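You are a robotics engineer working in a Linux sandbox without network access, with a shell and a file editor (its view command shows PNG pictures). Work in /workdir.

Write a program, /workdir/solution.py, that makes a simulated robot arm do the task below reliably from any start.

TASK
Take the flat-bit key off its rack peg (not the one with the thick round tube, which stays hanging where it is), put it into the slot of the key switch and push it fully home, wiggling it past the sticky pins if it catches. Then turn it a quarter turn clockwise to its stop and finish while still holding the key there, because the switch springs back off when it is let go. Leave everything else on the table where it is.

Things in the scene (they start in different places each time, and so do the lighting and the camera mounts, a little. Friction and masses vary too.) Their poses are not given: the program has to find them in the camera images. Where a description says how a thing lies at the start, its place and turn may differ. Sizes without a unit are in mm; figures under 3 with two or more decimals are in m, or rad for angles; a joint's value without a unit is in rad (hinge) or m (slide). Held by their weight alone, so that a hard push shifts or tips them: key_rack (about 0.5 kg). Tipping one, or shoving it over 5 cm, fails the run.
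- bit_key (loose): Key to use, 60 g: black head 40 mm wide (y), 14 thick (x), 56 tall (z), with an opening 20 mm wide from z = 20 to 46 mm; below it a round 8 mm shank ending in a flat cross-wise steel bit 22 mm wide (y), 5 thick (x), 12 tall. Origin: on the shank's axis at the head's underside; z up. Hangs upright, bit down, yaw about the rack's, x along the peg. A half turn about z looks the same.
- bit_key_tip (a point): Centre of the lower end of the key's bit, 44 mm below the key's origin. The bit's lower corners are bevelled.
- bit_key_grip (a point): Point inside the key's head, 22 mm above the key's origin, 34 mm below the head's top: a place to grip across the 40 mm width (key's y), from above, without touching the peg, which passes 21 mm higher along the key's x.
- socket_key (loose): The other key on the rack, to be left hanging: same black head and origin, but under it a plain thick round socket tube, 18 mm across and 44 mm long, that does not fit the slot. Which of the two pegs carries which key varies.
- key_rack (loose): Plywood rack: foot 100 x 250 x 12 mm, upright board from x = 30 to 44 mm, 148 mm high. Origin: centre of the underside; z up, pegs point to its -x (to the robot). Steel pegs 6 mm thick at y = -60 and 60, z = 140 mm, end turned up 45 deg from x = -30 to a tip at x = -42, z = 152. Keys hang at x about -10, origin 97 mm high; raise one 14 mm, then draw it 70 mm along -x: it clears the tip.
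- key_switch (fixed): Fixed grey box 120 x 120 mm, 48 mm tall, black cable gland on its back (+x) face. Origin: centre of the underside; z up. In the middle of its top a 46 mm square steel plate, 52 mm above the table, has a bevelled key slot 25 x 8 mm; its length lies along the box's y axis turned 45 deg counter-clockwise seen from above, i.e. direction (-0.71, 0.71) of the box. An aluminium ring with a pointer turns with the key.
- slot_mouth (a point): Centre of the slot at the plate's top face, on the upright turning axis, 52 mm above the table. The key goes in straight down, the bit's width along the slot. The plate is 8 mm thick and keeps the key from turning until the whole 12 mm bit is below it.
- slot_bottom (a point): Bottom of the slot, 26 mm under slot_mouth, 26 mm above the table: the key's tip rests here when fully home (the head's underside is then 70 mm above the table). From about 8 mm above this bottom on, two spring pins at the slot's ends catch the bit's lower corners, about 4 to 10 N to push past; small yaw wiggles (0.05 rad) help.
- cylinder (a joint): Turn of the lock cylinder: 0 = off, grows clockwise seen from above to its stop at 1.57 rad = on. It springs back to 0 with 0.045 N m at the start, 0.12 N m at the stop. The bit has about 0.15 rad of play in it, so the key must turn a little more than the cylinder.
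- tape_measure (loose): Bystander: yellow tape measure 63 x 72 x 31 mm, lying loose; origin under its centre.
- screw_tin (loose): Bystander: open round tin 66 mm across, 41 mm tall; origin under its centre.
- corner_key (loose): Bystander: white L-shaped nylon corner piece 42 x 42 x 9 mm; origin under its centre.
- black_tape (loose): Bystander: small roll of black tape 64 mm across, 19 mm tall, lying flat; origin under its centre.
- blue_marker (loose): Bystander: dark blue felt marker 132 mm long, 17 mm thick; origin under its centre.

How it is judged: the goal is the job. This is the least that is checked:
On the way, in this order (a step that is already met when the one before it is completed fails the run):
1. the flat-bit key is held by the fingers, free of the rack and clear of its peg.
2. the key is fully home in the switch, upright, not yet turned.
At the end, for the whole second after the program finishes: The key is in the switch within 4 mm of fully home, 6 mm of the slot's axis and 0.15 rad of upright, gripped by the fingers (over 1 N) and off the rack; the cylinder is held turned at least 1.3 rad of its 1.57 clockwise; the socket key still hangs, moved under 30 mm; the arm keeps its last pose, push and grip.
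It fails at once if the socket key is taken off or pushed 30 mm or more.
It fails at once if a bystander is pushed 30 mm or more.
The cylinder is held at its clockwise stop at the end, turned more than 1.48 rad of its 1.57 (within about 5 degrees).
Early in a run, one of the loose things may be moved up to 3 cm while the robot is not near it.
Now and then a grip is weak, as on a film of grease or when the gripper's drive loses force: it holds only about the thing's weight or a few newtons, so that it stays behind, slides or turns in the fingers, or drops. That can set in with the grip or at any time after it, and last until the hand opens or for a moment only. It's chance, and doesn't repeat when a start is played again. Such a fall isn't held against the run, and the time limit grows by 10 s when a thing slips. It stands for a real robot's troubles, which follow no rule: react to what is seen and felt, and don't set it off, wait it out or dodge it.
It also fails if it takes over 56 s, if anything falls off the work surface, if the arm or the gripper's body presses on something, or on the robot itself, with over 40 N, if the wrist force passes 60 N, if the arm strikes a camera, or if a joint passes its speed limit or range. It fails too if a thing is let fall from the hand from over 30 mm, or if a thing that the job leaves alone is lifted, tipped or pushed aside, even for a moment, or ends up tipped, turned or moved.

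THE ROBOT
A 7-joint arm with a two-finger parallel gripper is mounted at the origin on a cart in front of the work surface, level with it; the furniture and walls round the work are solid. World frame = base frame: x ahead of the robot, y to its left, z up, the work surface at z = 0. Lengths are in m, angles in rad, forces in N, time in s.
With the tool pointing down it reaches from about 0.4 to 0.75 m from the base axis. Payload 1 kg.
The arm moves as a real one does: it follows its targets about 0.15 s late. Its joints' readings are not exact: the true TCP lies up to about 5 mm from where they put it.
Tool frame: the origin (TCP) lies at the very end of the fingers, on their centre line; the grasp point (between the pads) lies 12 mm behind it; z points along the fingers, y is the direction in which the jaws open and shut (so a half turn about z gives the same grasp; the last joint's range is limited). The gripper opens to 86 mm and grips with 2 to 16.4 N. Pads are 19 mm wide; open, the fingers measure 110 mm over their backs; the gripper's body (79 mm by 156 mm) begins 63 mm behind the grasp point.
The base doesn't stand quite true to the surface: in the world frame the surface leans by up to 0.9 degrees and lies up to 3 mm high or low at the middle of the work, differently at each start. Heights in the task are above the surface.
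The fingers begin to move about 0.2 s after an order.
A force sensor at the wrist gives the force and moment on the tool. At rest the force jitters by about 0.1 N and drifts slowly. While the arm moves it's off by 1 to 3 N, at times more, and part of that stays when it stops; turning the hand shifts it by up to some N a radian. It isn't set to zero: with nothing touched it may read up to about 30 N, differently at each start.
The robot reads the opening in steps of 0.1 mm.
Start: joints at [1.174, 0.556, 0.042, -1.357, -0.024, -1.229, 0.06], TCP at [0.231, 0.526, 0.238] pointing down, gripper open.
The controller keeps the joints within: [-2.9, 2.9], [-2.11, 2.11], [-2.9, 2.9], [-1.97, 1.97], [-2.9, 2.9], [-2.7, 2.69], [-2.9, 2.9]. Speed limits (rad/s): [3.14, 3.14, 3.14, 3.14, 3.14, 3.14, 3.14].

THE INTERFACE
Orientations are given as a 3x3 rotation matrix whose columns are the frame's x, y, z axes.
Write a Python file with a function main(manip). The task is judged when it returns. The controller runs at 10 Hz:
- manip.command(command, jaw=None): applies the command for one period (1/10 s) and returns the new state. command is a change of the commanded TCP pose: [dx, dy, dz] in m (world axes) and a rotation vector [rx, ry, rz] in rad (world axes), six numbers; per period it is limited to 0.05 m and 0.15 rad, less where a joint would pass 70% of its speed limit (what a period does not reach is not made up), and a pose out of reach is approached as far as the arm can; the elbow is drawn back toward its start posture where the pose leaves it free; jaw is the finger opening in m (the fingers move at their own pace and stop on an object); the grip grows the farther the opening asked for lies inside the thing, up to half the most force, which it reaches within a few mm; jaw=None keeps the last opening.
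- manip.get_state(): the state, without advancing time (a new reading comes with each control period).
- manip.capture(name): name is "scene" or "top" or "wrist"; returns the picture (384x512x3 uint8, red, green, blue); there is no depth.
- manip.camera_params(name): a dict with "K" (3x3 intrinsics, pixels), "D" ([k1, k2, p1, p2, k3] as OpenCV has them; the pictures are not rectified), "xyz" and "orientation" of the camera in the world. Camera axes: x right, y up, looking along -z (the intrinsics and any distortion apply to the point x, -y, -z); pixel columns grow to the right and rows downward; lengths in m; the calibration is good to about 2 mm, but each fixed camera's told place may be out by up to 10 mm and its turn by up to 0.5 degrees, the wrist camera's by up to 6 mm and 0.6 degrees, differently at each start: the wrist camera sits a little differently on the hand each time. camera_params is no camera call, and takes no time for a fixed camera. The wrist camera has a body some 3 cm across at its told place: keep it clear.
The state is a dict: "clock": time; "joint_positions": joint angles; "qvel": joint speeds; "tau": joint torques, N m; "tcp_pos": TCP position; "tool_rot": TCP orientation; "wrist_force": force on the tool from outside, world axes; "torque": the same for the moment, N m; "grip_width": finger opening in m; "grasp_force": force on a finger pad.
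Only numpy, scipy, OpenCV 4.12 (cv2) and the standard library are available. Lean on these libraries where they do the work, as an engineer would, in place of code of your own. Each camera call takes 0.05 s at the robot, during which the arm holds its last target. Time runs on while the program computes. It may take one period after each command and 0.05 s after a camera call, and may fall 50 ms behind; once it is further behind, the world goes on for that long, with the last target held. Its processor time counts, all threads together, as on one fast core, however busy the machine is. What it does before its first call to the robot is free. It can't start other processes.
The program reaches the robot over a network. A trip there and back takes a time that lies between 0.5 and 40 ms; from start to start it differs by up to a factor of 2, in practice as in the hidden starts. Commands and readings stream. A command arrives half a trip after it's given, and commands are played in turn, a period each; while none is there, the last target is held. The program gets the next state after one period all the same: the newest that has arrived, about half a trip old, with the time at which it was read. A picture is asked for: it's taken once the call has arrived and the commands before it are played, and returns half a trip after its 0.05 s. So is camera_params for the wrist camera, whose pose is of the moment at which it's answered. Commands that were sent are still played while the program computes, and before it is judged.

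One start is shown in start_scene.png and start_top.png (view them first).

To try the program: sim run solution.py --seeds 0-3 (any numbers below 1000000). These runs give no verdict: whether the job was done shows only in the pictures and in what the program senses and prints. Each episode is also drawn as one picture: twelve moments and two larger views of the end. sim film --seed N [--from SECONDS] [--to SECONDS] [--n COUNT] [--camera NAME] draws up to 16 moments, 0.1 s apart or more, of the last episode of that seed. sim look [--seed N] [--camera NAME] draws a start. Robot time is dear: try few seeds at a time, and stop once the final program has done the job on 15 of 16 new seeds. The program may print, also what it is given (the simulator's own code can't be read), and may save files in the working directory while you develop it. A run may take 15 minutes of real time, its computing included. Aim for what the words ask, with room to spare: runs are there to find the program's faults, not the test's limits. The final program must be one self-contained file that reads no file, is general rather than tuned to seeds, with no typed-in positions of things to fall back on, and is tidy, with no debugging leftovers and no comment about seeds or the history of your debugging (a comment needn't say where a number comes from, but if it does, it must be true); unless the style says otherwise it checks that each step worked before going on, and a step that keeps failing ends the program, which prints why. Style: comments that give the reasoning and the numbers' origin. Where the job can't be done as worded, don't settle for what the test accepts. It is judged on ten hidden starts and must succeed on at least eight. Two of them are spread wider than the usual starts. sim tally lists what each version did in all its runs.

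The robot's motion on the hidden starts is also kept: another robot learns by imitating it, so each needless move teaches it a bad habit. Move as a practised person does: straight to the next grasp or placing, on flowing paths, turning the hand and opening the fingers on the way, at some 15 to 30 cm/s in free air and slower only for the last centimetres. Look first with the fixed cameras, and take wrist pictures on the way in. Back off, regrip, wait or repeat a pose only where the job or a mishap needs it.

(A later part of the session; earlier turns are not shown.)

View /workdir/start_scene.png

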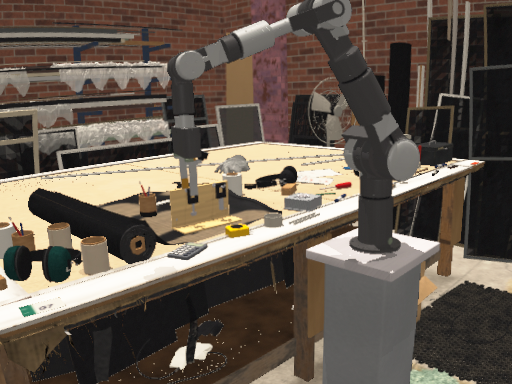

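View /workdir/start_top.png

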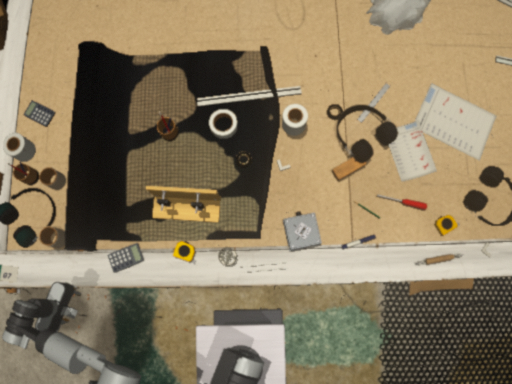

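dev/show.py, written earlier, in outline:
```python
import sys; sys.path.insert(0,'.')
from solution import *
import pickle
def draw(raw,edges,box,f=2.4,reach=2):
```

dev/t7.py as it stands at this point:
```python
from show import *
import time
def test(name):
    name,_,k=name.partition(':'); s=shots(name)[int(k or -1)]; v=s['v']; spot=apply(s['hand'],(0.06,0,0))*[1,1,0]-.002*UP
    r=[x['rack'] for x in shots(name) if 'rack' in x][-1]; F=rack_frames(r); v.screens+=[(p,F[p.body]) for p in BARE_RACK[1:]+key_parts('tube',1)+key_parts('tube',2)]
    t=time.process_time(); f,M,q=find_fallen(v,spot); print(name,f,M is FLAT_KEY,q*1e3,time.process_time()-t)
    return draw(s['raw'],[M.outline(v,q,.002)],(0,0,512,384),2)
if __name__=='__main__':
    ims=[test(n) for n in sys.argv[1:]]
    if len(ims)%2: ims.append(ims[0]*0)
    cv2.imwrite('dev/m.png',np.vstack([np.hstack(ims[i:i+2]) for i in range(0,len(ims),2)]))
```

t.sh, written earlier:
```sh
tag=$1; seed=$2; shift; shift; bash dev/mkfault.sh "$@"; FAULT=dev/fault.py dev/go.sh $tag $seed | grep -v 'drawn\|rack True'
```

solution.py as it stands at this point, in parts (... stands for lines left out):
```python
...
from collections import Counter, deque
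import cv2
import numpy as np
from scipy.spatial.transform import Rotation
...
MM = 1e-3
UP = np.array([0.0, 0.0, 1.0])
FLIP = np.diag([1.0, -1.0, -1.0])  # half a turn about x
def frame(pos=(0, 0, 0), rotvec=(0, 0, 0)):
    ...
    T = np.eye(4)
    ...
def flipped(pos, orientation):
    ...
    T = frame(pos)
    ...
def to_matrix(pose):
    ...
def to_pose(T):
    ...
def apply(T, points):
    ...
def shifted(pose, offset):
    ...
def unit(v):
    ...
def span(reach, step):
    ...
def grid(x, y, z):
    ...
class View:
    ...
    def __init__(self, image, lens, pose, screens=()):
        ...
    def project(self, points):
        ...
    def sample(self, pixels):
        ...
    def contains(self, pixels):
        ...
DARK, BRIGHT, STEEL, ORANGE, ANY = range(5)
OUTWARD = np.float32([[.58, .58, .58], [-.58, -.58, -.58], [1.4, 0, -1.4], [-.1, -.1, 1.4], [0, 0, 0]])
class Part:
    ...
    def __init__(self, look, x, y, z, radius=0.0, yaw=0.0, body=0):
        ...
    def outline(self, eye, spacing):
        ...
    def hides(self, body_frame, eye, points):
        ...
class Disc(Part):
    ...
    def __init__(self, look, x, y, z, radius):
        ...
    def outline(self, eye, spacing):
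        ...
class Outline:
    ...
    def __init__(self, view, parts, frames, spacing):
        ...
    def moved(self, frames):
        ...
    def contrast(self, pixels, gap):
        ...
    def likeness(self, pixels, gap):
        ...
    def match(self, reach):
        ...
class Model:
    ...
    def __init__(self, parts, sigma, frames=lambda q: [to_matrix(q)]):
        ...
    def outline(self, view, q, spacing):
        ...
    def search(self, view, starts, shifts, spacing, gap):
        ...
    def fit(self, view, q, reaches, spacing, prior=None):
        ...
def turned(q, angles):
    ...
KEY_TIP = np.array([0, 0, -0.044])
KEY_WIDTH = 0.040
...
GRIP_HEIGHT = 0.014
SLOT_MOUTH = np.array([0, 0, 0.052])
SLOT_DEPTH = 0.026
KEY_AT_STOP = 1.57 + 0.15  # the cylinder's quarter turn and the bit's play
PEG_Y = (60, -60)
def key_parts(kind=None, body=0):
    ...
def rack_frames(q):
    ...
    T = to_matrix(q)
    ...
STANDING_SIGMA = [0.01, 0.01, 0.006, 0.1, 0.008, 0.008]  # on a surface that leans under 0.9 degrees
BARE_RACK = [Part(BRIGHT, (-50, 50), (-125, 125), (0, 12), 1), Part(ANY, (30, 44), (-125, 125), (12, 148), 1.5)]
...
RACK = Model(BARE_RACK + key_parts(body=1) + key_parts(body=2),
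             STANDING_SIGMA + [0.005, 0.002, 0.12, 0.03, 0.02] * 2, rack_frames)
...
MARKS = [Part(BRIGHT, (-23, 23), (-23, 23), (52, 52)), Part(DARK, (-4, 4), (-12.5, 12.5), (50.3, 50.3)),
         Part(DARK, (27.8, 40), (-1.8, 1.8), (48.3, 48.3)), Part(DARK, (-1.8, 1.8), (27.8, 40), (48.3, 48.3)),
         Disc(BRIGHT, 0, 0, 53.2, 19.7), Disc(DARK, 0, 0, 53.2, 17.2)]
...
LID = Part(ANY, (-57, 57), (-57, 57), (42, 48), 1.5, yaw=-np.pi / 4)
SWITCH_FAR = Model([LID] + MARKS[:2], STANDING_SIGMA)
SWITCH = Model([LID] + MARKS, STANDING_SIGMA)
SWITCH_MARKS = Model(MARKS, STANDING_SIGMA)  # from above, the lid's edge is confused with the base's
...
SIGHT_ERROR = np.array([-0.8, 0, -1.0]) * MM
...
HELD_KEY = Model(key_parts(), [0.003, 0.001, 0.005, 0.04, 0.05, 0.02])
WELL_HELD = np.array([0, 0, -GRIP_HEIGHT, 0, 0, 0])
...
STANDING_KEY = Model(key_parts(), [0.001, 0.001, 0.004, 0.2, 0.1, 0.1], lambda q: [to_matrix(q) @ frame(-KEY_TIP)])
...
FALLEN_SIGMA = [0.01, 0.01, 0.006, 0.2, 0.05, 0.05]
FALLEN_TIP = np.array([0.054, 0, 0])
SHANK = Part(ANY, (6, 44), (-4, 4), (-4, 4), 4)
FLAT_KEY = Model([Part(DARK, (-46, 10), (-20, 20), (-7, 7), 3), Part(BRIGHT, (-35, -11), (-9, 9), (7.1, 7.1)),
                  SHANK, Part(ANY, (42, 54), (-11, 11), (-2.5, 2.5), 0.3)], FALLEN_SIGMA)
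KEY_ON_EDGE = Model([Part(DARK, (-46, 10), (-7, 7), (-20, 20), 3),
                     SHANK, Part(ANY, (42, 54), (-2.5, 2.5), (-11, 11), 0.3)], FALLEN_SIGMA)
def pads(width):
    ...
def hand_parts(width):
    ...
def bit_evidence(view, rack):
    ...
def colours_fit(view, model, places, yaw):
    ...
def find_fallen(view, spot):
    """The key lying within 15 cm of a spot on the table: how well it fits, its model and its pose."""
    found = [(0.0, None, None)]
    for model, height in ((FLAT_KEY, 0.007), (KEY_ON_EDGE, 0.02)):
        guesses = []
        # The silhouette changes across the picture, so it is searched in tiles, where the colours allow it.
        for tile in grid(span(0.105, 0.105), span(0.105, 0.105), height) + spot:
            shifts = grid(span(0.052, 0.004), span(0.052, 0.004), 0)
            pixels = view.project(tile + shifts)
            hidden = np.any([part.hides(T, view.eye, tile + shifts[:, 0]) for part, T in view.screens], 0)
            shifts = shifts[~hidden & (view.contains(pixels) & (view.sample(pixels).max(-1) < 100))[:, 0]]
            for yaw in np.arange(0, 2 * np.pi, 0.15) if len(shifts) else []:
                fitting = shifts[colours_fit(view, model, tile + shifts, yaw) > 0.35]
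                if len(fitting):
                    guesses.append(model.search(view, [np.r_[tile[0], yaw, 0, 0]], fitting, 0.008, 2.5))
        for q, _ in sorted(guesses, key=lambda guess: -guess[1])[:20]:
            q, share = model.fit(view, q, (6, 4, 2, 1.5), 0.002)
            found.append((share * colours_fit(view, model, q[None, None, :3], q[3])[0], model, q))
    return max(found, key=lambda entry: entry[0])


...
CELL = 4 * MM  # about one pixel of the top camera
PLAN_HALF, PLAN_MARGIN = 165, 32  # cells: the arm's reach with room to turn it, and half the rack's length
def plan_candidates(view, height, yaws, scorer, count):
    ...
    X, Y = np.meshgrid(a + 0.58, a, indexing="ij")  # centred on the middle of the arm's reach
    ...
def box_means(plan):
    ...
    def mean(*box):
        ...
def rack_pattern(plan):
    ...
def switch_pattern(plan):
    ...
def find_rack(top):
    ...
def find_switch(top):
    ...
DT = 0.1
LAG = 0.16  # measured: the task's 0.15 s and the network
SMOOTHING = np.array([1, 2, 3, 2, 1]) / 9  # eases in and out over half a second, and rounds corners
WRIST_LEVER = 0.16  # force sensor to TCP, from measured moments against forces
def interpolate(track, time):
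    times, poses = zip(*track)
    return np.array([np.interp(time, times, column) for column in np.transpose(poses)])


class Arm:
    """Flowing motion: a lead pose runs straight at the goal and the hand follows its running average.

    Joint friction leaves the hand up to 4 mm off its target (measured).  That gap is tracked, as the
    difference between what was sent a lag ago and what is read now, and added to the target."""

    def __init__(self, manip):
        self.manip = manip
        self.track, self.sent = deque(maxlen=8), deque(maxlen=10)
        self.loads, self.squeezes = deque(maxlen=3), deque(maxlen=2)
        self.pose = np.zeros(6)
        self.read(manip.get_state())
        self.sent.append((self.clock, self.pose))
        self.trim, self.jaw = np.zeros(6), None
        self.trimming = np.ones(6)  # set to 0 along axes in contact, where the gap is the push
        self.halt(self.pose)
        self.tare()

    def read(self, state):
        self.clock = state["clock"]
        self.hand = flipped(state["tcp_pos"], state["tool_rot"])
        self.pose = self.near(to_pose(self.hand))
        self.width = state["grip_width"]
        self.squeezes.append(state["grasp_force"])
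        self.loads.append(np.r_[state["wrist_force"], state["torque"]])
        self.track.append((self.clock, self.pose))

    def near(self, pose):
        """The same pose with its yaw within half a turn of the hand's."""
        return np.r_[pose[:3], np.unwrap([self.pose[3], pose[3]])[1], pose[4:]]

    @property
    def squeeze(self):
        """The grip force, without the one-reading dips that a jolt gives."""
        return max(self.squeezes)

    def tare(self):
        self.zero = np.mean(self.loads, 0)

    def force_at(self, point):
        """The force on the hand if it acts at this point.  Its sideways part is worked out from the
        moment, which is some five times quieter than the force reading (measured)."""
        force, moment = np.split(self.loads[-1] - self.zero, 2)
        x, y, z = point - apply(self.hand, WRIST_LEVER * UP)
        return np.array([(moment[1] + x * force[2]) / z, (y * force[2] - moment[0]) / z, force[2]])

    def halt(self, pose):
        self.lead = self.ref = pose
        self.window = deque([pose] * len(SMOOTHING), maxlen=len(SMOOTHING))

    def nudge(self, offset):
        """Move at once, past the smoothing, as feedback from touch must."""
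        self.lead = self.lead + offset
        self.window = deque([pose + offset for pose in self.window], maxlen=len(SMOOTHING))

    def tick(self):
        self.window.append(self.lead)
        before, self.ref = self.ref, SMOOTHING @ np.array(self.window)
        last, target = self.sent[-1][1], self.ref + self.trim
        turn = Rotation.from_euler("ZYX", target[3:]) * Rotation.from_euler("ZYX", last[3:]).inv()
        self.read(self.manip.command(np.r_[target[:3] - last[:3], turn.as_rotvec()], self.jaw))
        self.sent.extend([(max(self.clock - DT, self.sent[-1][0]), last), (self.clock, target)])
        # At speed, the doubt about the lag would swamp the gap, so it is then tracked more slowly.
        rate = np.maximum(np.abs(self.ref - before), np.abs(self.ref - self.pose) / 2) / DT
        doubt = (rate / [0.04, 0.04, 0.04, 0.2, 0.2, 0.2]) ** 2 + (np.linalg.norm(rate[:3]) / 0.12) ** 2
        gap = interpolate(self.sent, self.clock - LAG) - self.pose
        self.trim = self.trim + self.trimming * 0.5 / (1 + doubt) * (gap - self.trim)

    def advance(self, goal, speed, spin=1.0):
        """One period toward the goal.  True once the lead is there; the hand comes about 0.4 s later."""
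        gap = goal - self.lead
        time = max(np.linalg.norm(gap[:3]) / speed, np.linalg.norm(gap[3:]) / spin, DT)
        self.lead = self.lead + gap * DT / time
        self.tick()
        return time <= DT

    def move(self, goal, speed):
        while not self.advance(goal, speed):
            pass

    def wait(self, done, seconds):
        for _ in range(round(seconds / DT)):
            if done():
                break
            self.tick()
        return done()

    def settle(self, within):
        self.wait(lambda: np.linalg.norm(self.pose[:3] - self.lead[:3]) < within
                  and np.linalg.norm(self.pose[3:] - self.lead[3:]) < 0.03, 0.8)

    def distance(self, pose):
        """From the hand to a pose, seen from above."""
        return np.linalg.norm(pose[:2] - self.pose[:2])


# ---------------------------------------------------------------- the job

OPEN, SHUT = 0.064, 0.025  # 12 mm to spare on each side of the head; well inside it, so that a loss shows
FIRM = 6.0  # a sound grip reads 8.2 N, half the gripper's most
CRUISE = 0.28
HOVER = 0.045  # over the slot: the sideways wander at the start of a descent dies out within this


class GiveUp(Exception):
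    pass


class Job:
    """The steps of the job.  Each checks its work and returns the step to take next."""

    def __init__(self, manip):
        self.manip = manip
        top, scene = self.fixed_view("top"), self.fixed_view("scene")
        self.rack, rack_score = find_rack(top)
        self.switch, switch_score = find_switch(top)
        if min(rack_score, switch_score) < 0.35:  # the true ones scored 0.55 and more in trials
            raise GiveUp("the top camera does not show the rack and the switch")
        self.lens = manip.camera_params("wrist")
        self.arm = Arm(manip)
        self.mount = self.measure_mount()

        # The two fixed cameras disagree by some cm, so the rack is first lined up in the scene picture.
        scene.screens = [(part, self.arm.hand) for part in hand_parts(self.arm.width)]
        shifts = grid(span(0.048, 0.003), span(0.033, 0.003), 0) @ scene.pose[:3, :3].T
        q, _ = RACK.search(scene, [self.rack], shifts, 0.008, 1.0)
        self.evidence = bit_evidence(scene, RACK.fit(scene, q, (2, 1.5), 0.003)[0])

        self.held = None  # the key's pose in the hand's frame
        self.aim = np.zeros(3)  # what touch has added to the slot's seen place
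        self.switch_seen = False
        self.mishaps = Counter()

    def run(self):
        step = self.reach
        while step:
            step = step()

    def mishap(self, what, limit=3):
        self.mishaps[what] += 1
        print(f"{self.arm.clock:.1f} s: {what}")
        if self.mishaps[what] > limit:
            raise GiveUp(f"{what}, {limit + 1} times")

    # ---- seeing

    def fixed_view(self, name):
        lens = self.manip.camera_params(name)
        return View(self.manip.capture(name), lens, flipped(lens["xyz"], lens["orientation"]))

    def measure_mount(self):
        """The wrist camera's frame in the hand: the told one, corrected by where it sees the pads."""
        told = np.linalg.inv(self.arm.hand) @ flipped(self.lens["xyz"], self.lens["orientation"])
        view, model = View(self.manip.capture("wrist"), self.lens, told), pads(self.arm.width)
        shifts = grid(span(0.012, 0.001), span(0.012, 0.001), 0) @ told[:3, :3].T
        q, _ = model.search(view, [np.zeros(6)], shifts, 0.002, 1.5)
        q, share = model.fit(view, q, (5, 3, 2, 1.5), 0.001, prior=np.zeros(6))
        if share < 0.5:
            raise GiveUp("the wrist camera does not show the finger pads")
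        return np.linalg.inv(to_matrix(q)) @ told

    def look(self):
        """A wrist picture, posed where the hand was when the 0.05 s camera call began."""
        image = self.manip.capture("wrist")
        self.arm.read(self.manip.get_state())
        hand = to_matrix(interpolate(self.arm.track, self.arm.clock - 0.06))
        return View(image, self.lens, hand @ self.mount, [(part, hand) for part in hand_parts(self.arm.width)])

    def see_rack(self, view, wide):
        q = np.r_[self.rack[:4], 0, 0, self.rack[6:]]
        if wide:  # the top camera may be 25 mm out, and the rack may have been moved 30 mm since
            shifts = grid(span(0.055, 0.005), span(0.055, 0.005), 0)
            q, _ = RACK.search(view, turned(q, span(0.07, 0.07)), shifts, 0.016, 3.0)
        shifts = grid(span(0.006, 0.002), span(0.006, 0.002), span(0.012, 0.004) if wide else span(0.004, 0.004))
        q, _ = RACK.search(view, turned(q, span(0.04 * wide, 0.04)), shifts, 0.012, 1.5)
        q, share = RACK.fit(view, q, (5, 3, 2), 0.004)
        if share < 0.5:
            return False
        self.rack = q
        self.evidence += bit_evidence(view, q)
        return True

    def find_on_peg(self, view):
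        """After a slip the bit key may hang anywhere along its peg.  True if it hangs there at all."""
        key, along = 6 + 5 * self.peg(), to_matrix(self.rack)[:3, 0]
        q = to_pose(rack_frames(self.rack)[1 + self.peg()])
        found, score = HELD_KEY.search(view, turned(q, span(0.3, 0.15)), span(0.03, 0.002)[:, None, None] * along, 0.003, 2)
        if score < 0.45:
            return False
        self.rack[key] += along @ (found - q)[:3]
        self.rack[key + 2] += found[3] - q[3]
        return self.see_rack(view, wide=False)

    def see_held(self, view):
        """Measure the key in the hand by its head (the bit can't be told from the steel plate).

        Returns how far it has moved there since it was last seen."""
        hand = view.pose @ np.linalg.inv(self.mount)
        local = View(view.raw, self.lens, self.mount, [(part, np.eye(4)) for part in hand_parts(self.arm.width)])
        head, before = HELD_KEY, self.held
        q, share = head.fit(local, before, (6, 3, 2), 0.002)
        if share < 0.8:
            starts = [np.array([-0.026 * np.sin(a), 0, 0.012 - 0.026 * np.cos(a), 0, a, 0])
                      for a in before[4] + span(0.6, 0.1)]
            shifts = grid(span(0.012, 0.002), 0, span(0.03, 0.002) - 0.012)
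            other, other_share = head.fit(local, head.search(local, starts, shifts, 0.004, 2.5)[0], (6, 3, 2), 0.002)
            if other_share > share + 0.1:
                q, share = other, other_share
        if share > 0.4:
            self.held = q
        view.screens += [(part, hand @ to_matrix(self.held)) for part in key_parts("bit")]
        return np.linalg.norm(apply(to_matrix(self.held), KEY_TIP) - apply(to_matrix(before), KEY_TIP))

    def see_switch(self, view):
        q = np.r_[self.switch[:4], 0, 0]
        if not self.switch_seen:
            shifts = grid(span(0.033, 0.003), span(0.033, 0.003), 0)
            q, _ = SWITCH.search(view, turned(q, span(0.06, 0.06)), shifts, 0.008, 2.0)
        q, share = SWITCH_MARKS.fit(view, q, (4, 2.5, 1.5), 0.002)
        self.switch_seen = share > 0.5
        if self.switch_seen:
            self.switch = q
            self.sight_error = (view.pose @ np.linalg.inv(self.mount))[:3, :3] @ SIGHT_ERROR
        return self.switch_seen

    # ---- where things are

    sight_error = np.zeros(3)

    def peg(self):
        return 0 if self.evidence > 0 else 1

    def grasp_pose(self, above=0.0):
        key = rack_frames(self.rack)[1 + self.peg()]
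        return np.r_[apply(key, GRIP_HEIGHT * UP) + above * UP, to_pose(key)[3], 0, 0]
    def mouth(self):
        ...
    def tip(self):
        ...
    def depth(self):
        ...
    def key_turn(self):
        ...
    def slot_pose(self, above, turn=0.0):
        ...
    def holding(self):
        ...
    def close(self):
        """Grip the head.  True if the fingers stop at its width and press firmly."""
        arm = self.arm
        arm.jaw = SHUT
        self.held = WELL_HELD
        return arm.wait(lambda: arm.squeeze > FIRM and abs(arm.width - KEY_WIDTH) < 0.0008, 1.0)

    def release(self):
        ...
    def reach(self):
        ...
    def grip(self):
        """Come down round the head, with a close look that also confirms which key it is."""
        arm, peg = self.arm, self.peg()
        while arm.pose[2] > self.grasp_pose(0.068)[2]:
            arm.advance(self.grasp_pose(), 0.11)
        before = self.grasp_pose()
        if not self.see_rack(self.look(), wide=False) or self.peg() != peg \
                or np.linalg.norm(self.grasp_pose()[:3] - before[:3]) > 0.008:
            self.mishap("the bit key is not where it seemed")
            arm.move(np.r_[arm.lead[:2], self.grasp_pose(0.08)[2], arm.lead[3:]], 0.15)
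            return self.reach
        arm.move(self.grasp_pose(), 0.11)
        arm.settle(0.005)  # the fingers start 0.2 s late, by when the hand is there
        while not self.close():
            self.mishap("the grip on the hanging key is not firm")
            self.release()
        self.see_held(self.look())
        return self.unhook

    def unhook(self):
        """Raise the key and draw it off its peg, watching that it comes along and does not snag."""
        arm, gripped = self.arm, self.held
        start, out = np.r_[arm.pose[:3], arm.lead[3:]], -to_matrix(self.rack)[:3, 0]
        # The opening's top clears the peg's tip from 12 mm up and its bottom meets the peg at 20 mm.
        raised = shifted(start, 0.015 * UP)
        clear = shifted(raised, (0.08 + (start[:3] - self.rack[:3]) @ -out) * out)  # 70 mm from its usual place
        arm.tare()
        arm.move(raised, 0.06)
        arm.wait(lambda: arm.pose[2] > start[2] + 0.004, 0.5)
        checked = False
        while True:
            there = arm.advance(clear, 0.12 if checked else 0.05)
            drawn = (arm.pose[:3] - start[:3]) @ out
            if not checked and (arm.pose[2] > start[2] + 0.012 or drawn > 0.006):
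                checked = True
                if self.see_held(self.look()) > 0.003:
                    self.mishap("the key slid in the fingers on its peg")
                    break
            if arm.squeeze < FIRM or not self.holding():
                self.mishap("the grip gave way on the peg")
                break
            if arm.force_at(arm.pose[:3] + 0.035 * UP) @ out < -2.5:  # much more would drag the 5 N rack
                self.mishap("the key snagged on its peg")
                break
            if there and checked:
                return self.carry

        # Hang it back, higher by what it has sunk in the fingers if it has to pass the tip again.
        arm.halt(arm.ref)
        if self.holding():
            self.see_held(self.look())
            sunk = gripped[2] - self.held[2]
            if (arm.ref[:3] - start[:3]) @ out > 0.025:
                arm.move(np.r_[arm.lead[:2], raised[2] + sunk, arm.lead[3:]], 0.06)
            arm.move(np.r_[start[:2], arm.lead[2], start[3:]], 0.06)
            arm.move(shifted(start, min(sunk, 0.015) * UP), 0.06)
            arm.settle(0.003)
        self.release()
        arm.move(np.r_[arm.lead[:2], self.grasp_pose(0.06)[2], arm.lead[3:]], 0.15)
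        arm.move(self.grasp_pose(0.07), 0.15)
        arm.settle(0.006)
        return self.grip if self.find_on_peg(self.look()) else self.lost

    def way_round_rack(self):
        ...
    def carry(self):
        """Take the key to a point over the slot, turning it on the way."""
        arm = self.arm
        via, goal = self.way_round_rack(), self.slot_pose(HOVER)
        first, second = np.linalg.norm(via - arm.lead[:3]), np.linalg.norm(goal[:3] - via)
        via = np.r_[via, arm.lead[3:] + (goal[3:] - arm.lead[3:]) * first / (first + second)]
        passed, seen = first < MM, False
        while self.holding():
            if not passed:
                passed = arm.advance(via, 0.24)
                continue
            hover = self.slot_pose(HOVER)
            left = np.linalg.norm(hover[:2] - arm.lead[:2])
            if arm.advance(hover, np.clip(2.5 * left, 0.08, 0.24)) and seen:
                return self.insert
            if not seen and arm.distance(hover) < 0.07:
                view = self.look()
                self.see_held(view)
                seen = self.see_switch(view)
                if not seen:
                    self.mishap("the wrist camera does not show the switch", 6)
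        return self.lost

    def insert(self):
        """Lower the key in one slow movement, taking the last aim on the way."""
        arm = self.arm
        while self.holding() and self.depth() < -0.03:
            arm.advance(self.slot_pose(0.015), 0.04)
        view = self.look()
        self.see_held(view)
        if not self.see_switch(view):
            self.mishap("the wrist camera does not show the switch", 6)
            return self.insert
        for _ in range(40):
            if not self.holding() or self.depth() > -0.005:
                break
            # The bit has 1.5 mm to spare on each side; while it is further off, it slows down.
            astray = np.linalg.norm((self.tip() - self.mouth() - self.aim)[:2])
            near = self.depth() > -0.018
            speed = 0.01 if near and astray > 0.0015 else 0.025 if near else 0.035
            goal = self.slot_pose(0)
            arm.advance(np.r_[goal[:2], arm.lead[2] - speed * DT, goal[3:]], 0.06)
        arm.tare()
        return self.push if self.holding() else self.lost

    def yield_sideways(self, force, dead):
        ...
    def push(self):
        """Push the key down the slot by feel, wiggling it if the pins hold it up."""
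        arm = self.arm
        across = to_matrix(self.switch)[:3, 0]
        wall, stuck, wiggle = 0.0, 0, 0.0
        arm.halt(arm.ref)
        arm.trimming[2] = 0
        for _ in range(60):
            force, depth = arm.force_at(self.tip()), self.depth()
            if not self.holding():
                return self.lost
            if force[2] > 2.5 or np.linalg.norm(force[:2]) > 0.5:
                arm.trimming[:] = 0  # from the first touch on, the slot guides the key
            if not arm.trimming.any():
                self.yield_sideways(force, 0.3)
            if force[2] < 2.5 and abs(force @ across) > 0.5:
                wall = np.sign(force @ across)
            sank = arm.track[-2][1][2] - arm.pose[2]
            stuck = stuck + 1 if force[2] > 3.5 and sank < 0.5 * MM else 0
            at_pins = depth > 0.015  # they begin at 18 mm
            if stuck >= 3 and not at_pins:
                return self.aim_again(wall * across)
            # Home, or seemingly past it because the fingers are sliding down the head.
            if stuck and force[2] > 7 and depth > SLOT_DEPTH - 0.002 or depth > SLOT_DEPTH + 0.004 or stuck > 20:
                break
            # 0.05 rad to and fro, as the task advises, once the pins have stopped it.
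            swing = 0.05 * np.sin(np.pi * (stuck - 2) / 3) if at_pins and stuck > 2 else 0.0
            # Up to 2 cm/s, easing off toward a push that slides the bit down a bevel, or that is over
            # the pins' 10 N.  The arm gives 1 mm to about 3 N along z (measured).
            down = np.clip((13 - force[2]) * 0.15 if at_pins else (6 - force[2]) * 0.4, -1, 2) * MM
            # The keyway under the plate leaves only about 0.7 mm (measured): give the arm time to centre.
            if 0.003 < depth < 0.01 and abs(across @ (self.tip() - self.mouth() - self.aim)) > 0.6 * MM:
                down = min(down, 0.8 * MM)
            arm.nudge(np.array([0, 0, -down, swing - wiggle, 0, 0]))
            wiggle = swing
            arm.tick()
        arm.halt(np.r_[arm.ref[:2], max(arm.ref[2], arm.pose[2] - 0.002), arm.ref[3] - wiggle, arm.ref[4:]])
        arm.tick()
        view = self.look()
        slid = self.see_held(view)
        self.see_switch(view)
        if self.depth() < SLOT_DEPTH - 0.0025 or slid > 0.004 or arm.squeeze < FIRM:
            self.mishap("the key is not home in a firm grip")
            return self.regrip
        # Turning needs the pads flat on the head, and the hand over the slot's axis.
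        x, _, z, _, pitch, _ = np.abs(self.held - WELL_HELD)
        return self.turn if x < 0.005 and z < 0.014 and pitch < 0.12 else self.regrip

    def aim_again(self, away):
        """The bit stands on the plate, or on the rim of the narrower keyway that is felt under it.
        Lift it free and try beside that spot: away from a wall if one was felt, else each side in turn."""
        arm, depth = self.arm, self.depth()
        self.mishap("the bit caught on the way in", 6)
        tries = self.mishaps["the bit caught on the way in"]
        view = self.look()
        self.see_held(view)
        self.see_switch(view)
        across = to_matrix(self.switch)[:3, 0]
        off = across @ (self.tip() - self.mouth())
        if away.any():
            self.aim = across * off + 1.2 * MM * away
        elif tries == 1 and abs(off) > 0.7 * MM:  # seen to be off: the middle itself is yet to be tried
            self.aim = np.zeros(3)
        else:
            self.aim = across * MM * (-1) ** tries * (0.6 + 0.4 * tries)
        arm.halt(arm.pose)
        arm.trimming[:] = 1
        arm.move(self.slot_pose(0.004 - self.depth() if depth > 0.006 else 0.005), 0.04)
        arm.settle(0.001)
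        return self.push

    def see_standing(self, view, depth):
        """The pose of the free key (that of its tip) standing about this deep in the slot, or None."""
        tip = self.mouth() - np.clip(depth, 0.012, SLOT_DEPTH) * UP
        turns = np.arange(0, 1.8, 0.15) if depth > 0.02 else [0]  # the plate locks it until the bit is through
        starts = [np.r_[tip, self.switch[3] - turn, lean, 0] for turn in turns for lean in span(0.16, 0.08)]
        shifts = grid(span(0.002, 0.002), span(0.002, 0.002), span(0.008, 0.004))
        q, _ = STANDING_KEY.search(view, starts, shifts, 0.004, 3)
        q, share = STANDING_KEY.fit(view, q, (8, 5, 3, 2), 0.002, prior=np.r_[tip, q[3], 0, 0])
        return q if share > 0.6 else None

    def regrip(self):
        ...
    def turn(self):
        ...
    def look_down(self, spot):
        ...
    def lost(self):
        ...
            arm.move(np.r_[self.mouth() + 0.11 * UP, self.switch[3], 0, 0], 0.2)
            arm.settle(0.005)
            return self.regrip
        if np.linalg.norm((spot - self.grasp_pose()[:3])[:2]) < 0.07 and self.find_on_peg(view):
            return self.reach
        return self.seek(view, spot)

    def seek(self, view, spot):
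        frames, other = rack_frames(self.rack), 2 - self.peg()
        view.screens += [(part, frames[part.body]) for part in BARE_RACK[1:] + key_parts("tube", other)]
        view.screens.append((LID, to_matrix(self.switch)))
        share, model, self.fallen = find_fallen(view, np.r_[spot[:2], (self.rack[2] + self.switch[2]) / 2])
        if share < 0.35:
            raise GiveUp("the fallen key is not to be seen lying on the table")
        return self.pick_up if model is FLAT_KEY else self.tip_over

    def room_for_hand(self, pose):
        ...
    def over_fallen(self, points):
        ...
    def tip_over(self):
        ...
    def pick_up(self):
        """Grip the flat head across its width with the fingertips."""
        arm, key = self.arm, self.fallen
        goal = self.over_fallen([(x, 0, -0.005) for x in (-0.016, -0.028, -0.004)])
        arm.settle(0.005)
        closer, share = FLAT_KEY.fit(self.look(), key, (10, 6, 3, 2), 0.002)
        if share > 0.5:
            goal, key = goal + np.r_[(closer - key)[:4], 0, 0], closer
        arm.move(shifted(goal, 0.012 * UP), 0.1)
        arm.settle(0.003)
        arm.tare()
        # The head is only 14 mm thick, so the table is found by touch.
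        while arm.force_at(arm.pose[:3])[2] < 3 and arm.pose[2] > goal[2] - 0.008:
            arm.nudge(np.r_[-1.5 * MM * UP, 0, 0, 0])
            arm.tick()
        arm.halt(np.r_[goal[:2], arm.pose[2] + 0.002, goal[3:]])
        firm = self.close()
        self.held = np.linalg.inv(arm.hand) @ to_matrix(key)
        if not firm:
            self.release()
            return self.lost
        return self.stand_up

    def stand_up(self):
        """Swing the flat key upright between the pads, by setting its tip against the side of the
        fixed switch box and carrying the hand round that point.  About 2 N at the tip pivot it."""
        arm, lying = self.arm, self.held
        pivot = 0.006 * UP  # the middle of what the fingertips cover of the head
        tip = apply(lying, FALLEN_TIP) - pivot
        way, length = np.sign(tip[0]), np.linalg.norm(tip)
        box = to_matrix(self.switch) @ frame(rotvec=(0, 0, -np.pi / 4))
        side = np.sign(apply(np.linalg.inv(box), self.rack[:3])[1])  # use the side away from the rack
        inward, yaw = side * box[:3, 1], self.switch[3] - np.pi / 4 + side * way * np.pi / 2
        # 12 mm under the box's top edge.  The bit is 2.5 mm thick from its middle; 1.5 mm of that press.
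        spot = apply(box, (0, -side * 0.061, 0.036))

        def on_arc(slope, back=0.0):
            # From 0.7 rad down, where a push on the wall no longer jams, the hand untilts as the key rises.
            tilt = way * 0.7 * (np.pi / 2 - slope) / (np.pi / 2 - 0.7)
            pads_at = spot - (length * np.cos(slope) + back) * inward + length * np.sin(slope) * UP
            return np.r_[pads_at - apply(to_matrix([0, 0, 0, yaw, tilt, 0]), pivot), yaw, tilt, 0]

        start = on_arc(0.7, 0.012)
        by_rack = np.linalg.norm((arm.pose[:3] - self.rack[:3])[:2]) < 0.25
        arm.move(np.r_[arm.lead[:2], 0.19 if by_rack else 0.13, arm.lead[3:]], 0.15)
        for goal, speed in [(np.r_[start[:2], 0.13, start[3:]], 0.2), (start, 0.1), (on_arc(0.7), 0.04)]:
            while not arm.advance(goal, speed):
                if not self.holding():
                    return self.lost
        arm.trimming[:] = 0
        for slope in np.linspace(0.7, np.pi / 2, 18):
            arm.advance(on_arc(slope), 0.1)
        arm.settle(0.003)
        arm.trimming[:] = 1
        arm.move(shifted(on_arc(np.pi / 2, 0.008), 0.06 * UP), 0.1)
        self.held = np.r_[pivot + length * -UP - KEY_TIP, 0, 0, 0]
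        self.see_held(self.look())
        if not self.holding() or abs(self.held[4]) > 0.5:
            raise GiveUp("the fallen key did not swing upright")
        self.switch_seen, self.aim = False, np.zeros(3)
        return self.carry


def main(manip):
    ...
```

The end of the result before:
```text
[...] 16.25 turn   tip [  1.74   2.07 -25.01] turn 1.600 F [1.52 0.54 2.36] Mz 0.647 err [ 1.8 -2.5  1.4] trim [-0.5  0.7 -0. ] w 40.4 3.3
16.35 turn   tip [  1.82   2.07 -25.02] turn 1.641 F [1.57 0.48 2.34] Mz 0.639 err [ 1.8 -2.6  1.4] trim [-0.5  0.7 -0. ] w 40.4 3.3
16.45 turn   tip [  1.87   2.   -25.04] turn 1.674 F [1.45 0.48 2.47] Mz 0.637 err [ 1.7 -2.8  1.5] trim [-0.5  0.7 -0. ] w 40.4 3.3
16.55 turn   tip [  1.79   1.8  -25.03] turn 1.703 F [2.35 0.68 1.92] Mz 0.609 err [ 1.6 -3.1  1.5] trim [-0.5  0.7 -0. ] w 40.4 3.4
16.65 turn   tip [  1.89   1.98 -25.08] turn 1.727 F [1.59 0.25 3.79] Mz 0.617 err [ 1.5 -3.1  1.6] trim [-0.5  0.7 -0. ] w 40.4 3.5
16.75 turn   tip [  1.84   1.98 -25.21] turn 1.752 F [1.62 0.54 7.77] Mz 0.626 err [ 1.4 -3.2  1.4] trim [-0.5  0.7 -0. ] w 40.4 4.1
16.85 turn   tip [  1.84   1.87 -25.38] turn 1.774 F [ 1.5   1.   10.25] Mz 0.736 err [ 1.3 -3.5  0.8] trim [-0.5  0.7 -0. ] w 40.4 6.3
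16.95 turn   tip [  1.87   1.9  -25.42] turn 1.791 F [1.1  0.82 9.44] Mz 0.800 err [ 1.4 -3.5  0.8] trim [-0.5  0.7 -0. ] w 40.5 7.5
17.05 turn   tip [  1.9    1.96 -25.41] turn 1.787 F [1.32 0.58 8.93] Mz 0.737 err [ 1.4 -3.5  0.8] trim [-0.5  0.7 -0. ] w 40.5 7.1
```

```bash
cd /workdir && cp solution.py dev/sol_before_final.py && python - <<'E'
s=open('solution.py').read()
def rep(a,b):
    global s
    assert s.count(a)==1,(s.count(a),a)
    s=s.replace(a,b)
rep('''"""The key lying within 15 cm of a spot on the table: how well it fits, its model and its pose."""''','''"""The key lying within 24 cm of a spot on the table: how well it fits, its model and its pose."""''')
rep('''        for tile in grid(span(0.105, 0.105), span(0.105, 0.105), height) + spot:
            shifts = grid(span(0.052, 0.004), span(0.052, 0.004), 0)
''','''        for tile in grid(span(0.204, 0.068), span(0.204, 0.068), height) + spot:
            shifts = grid(span(0.032, 0.004), span(0.032, 0.004), 0)
''')
rep('''                    guesses.append(model.search(view, [np.r_[tile[0], yaw, 0, 0]], fitting, 0.008, 2.5))
        for q, _ in sorted(guesses, key=lambda guess: -guess[1])[:20]:
''','''                    q, score = model.search(view, [np.r_[tile[0], yaw, 0, 0]], fitting, 0.008, 2.5)
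                    guesses.append((q, score * colours_fit(view, model, q[None, None, :3], yaw)[0]))
        for q, _ in sorted(guesses, key=lambda guess: -guess[1])[:30]:
''')
open('solution.py','w').write(s)
E
python - <<'E'
import sys; sys.path.insert(0,'dev')
from show import *
for n in ['f4_18','f4_19','f4_20','f4_21']:
    print(n,[(i,round(s['t'],1),round(s['hand'][2,3],2)) for i,s in enumerate(shots(n)) if s['hand'][2,3]>.19 and s['t']>6])
E
```

```text
f4_18 [(4, 8.2, np.float64(0.2)), (5, 13.8, np.float64(0.2))]
f4_19 [(4, 8.1, np.float64(0.2)), (5, 13.7, np.float64(0.2)), (12, 31.5, np.float64(0.2))]
f4_20 [(4, 8.6, np.float64(0.2)), (5, 14.6, np.float64(0.2))]
f4_21 [(4, 7.7, np.float64(0.2)), (5, 13.1, np.float64(0.2))]
```

```bash
cd /workdir && python dev/t7.py f4_18:4 f4_18:5 f4_19:4 f4_19:5 f4_20:4 f4_20:5 f4_21:4 f4_21:5
```

View /workdir/dev/m.png

```text
f4_18 0.6515151515151515 True [ 489.5   -44.4     2.47 1811.97   19.44   -3.17] 2.610157986
f4_18 0.7525252525252525 True [ 488.97  -42.4     2.94 1813.97   -1.58   23.95] 1.963383195
f4_19 0.5145413870246085 False [ 483.23   94.29   14.06 1663.89   -2.72   -1.18] 1.66492547
f4_19 0.8697916666666666 True [ 443.91   76.66    3.76 1676.35   40.86   23.47] 1.900919727999999
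f4_20 0.8866666666666667 False [ 452.73 -206.4    21.27 1947.19    5.74    4.38] 2.6019880089999994
f4_20 0.8465608465608465 True [ 480.57 -196.65    5.64 1954.31   43.46    2.19] 2.111656866999999
f4_21 0.7357512953367875 True [ 478.37   86.88    7.28 4678.09  -14.07  -16.19] 2.270153187
f4_21 0.4318181818181818 False [ 179.58  239.92   18.39 1095.99   14.05   30.29] 2.0366787459999998
```

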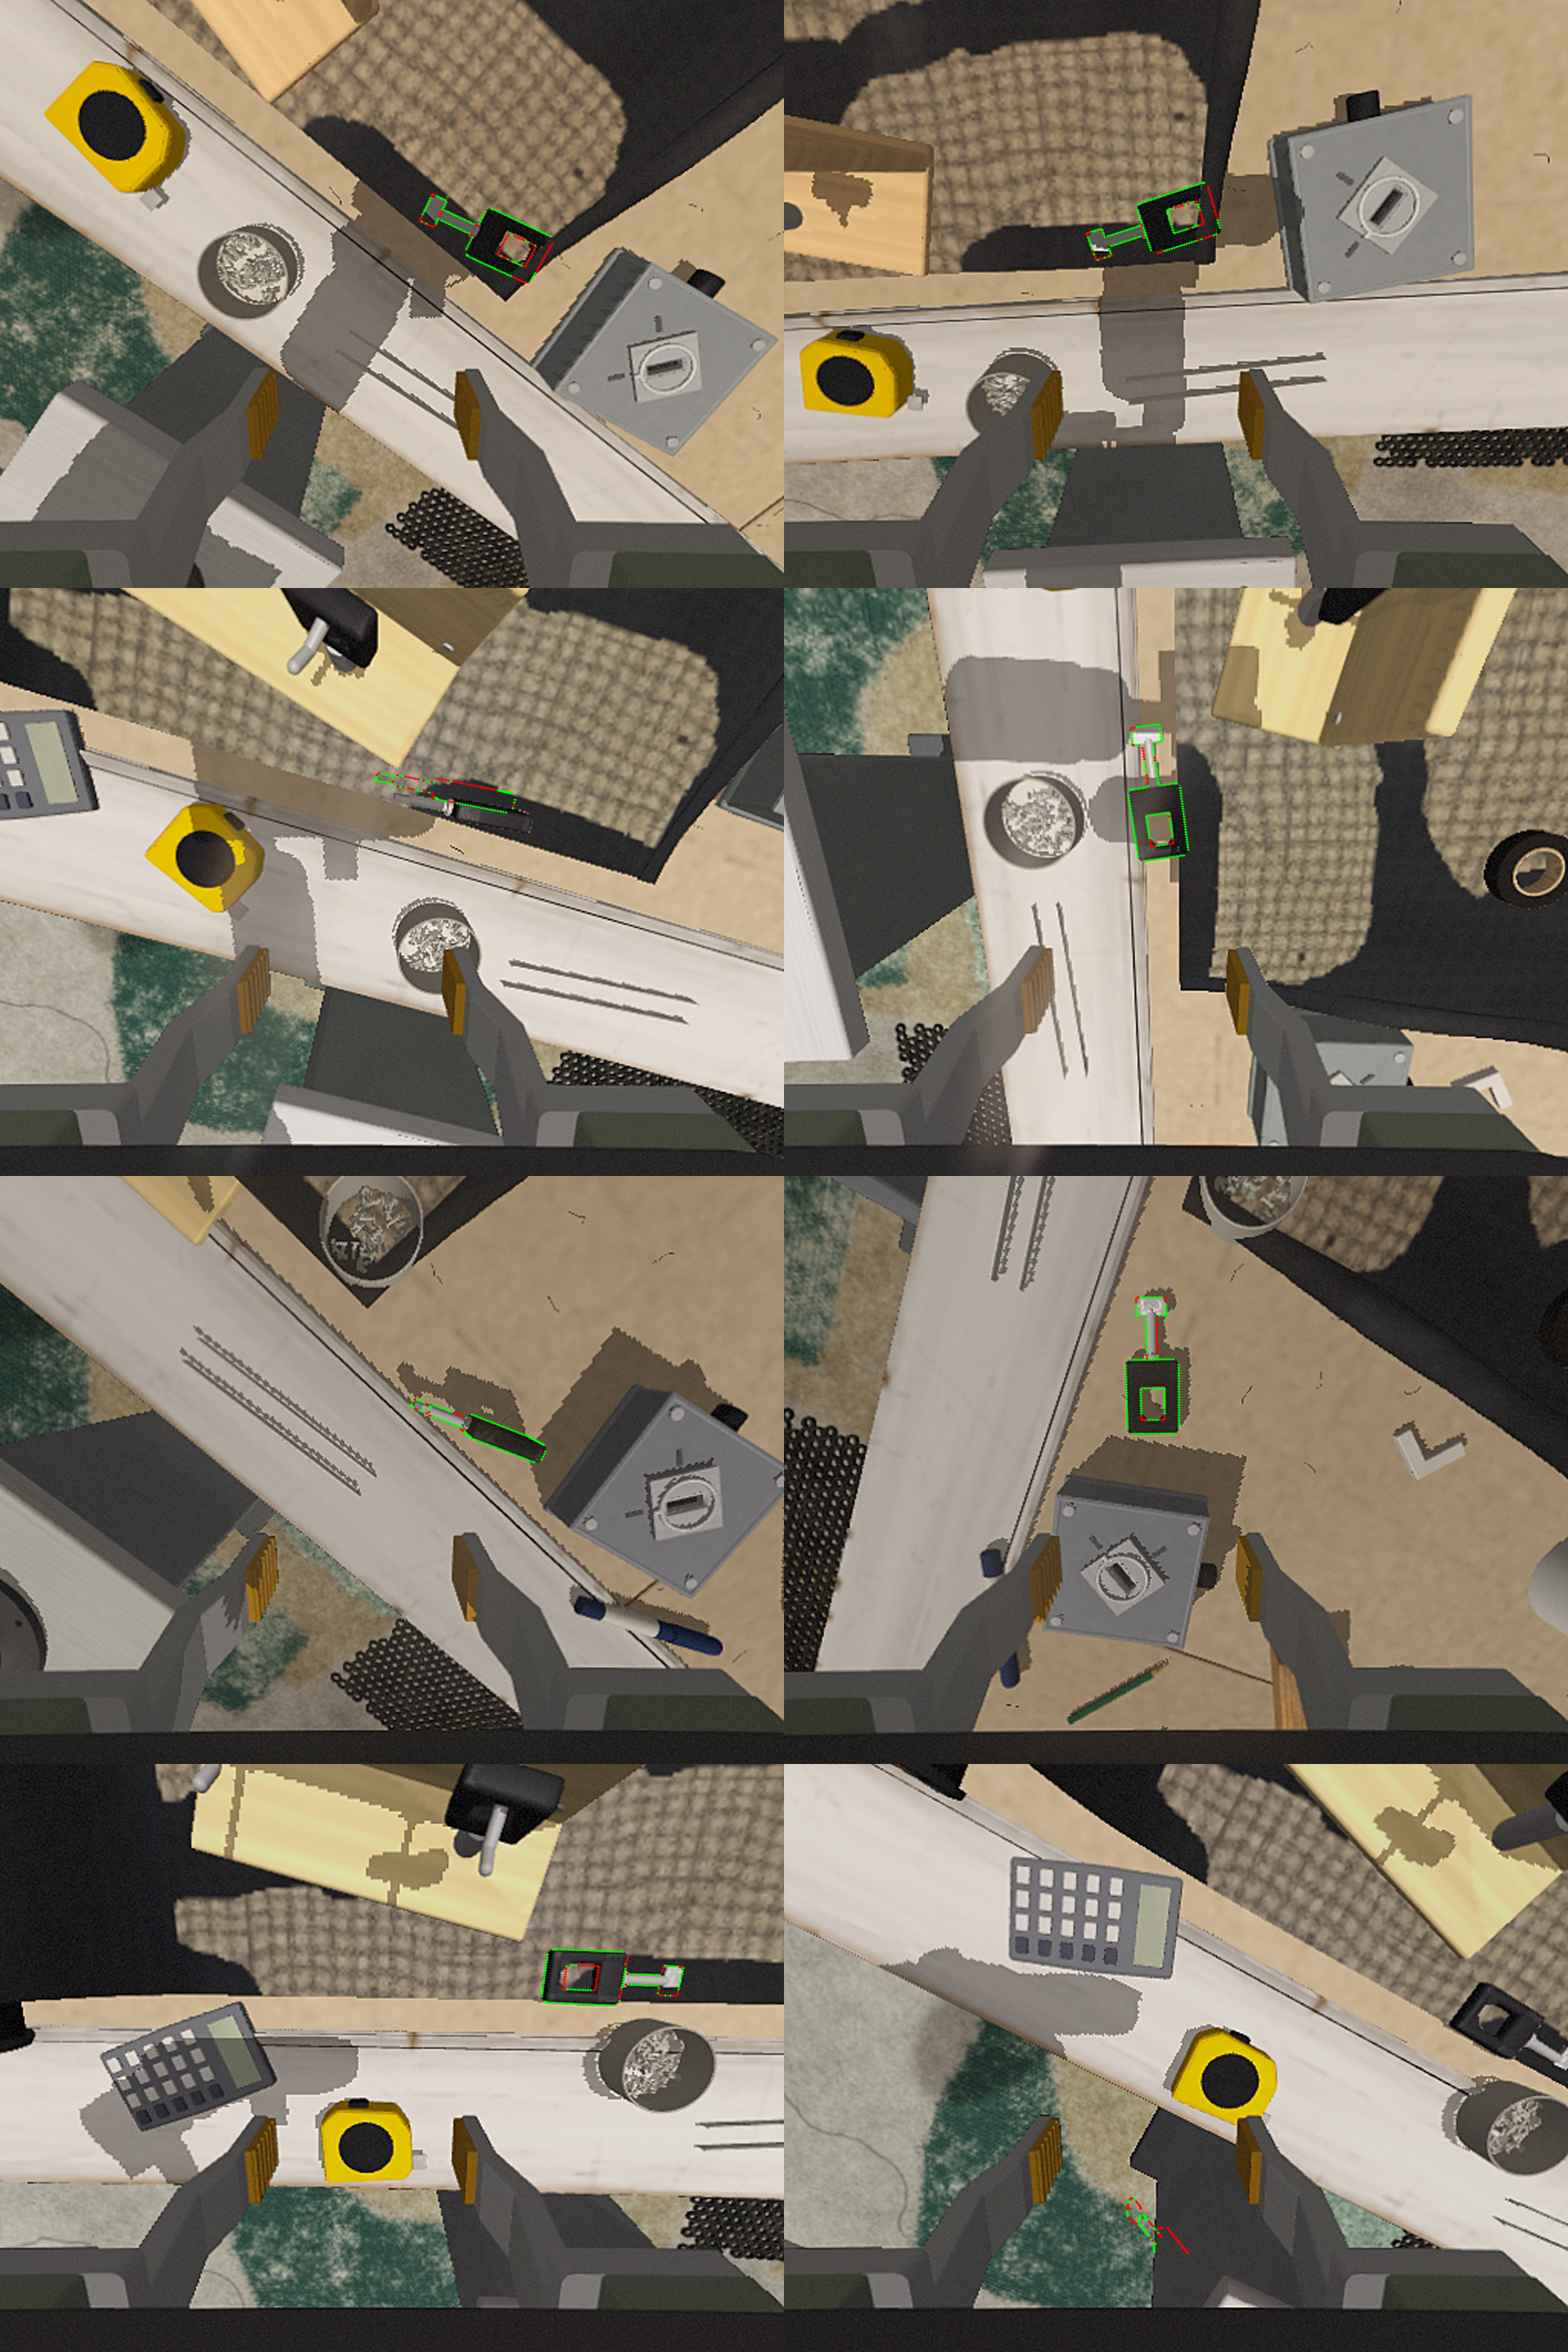

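```bash
cd /workdir && python - <<'E'
s=open('solution.py').read()
def rep(a,b):
    global s
    assert s.count(a)==1,(s.count(a),a)
    s=s.replace(a,b)
rep('''        self.held = None  # the key's pose in the hand's frame
        self.aim = np.zeros(3)  # what touch has added to the slot's seen place
        self.switch_seen = False
''','''        self.held = WELL_HELD  # the key's pose in the hand's frame
        self.fallen = None  # the key's pose on the table, should it be dropped
        self.switch_seen = False  # by the wrist camera
        self.sight_error = np.zeros(3)  # SIGHT_ERROR in world axes
        self.aim = np.zeros(3)  # what touch has added to the slot's seen place
''')
rep('''    sight_error = np.zeros(3)

    def peg''','''    def peg''')
rep('''        found, score = HELD_KEY.search(view, turned(q, span(0.3, 0.15)), span(0.03, 0.002)[:, None, None] * along, 0.003, 2)
''','''        shifts = span(0.03, 0.002)[:, None, None] * along
        found, score = HELD_KEY.search(view, turned(q, span(0.3, 0.15)), shifts, 0.003, 2)
''')
a=s.index('    def see_held'); b=s.index('    def see_switch')
s=s[:a]+'''    def see_held(self, view, least=0.4):
        """Measure the key in the hand by its head (the bit can't be told from the steel plate).

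        Returns how far its tip has moved there since it was last seen: infinite if less than
        the least share of the outline fits."""
        hand = view.pose @ np.linalg.inv(self.mount)
        local = View(view.raw, self.lens, self.mount, [(part, np.eye(4)) for part in hand_parts(self.arm.width)])
        before = self.held
        q, share = HELD_KEY.fit(local, before, (6, 3, 2), 0.002)
        if share < 0.8:  # it has slid, or pivoted about the pads' middle, too far for the fit to follow
            starts = [np.array([-0.026 * np.sin(a), 0, 0.012 - 0.026 * np.cos(a), 0, a, 0])
                      for a in before[4] + span(0.6, 0.1)]
            shifts = grid(span(0.012, 0.002), 0, span(0.03, 0.002) - 0.012)
            other, _ = HELD_KEY.search(local, starts, shifts, 0.004, 2.5)
            other, other_share = HELD_KEY.fit(local, other, (6, 3, 2), 0.002)
            if other_share > share + 0.1:
                q, share = other, other_share
        if share >= least:
            self.held = q
        view.screens += [(part, hand @ to_matrix(self.held)) for part in key_parts("bit")]
        moved = np.linalg.norm(apply(to_matrix(q), KEY_TIP) - apply(to_matrix(before), KEY_TIP))
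        return moved if share >= least else np.inf

'''+s[b:]
# push
rep('''        across = to_matrix(self.switch)[:3, 0]
        wall, stuck, wiggle''','''        across, gripped = to_matrix(self.switch)[:3, 0], self.held
        wall, stuck, wiggle''')
rep('''            at_pins = depth > 0.015  # they begin at 18 mm
''','''            if stuck == 2 and depth < SLOT_DEPTH - 0.002:  # held up, unless it has slid in the fingers
                self.see_held(self.look())
                depth = self.depth()
            at_pins = depth > 0.015  # they begin at 18 mm
''')
rep('''        slid = self.see_held(view)
        self.see_switch(view)
        if self.depth() < SLOT_DEPTH - 0.0025 or slid > 0.004 or arm.squeeze < FIRM:
''','''        self.see_held(view)
        self.see_switch(view)
        pushed_up = self.held[2] - gripped[2] > 0.004  # the sign of a grip that is still weak
        if self.depth() < SLOT_DEPTH - 0.0025 or pushed_up or arm.squeeze < FIRM:
''')
rep("return q if share > 0.6 else None","return q if share > 0.7 else None")
rep('''    def seek(self, view, spot):
        frames''','''    def seek(self, view, spot):
        """Find the key on the table, and the switch too, against which it will be stood up."""
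        if not (self.switch_seen or self.see_switch(view) or self.see_switch(self.look_down(self.mouth()))):
            raise GiveUp("the wrist camera does not show the switch")
        frames''')
rep('''        if share < 0.35:
            raise GiveUp("the fallen''','''        if share < 0.5:  # in trials the key scored 0.5 to 0.9, other things less
            raise GiveUp("the fallen''')
rep('''        firm = self.close()
        self.held = np.linalg.inv(arm.hand) @ to_matrix(key)
        if not firm:
            self.release()
            return self.lost
        return self.stand_up
''','''        self.fallen = key
        if not self.close():
            self.release()
            return self.lost
        return self.stand_up
''')
rep('''        arm, lying = self.arm, self.held
        pivot = 0.006 * UP  # the middle of what the fingertips cover of the head
        tip = apply(lying, FALLEN_TIP) - pivot
''','''        arm = self.arm
        pivot = 0.006 * UP  # the middle of what the fingertips cover of the head
        tip = apply(np.linalg.inv(arm.hand) @ to_matrix(self.fallen), FALLEN_TIP) - pivot
''')
rep('''        # 12 mm under the box's top edge.  The bit is 2.5 mm thick from its middle; 1.5 mm of that press.
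        spot = apply(box, (0, -side * 0.061, 0.036))''','''        # 18 mm under the box's top edge.  The bit is 2.5 mm thick from its middle; 1.5 mm of that press.
        spot = apply(box, (0, -side * 0.061, 0.03))''')
rep('''        self.see_held(self.look())
        if not self.holding() or abs(self.held[4]) > 0.5:
''','''        if not self.holding():
            return self.lost
        if self.see_held(self.look(), least=0.8) > 0.035 or abs(self.held[4]) > 0.5:
''')
rep("self.switch_seen, self.aim = False, np.zeros(3)\n        return self.carry","self.aim = np.zeros(3)\n        return self.carry")
open('solution.py','w').write(s)
E
bash dev/t.sh g3 19 carry 8 0.042 4 0 | grep -v ' switch True'; bash dev/t.sh g4 24 turn 10 0.042 999 0
```

```text
seed 19: ran (35.38 s, 1.88 s of it while the program computed)
  peaks (forces smoothed over 0.04 s; joint_speed as a share of its limit): {'wrist_N': 14.28, 'joint_speed': 0.34}
  printed:
    top [ 0.57  0.25  0.   -0.26] [ 0.59 -0.16  0.    0.71] ev 0.67 0.22
    0.27 > reach
    2.18 > grip
       3.91 held 0.95 [  0.3    0.13 -10.9  -14.68  -9.93   8.65] 0.0
    3.91 > unhook
       4.58 held 0.97 [  0.36   0.1  -10.92 -11.87 -11.89   7.96] 0.0
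    5.08 > carry
       FAULT on
       FAULT off
    6.58 > lost
    6.6 s: the key is out of the hand
       8.03 switch False 0.0 [ 594.  -158.     0.   705.4] [ 54.23 341.46  91.39] 0.441 0.0
       10.29 seek g [ 484.24   77.75    2.8  1762.6    -8.54   -2.96] 1.59
    10.29 > pick_up
    17.11 > stand_up
       24.48 held 1.0 [  -4.95    0.15  -21.05   -3.35 -133.26    4.03] 0.03
    24.48 > carry
       24.94 held 1.0 [  -4.96    0.18  -21.1    -2.39 -133.33    4.57] 0.0
    25.44 > insert
       26.30 held 0.99 [  -4.9     0.15  -20.95   -4.64 -132.37    4.4 ] 0.0
    27.20 > push
       29.27 held 0.99 [  -4.95    0.18  -20.96   -6.18 -132.34    5.12] 0.0
    29.27 > regrip
       29.73 standing 1.0 [  0.45  -0.04 -25.84   8.27  -6.49   5.15] 0.04
       30.50 standing 1.0 [  0.57  -0.05 -26.18   2.71  -3.71   5.88] 0.04
       30.96 held 1.0 [ -0.55   0.   -14.15  -6.07  -4.23   1.52] 0.0
    30.96 > push
       31.52 held 1.0 [ -0.65   0.06 -14.16   0.25  -0.42   3.2 ] 0.01
    31.52 > turn
       34.08 held 1.0 [ -0.86  -0.01 -14.04  10.76   0.37   4.08] 0.0
    34.1 s: the key is held at the stop, turned 1.73 rad
seed 24: ran (19.51 s, 0.17 s of it while the program computed)
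  peaks (forces smoothed over 0.04 s; joint_speed as a share of its limit): {'wrist_N': 13.74, 'joint_speed': 0.44}
  printed:
    top [0.62 0.18 0.   0.  ] [ 0.55 -0.06  0.    0.43] ev -0.51 0.19
    0.25 > reach
    2.92 > grip
       4.54 held 0.92 [  0.16   0.   -13.62  -0.16 -10.63   6.66] 0.0
    4.54 > unhook
       5.31 held 0.93 [  0.18   0.08 -13.65  -0.01 -13.22   8.31] 0.0
    5.91 > carry
       6.78 held 1.0 [  0.09   0.14 -13.59   5.4  -11.22   9.46] 0.0
       6.78 switch True 0.99 [560.19 -73.56  -2.04 456.2 ] [24.31 64.86 38.97] 0.174 0.02
    7.28 > insert
       8.13 held 1.0 [  0.1    0.27 -13.73   0.74 -13.26  11.54] 0.0
       8.13 switch True 0.95 [560.55 -73.43  -0.7  457.22] [ 0.13 -0.05 22.36] 0.003 0.0
    8.83 > push
       10.89 held 1.0 [ -0.01   0.31 -13.72  -0.17 -11.31  13.2 ] 0.0
       10.89 switch True 0.91 [560.32 -73.7   -1.18 456.68] [  0.34  -0.29 -25.67] 0.000 0.0
    10.89 > turn
       FAULT on
    12.2 s: the key slipped in the turn
    12.19 > regrip
       FAULT off
       12.66 standing 1.0 [  0.97   0.69 -25.44  56.98 -15.74   1.35] 0.04
       14.43 standing 1.0 [ -0.11   0.42 -26.26  42.67  -9.13   9.58] 0.04
       14.88 held 0.99 [ -0.58  -0.34 -13.93  -1.11 -12.55 -11.43] 0.0
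       14.88 switch True 0.94 [560.37 -73.65  -1.23 457.31] [  0.39  -0.03 -25.03] 0.048 0.0
    15.28 > push
       15.64 held 1.0 [ -0.76   0.03 -13.84  -1.82 -13.08   1.79] 0.0
       15.64 switch True 0.91 [560.3  -73.62  -1.21 457.61] [  0.28  -0.04 -25.58] 0.009 0.01
    15.64 > turn
       18.21 held 1.0 [ -0.95  -0.02 -14.    16.83  -7.32   2.67] 0.0
       18.21 switch True 0.99 [560.65 -73.83  -0.97 456.37] [ -0.    -0.19 -25.88] 1.726 0.0
    18.2 s: the key is held at the stop, turned 1.73 rad
```

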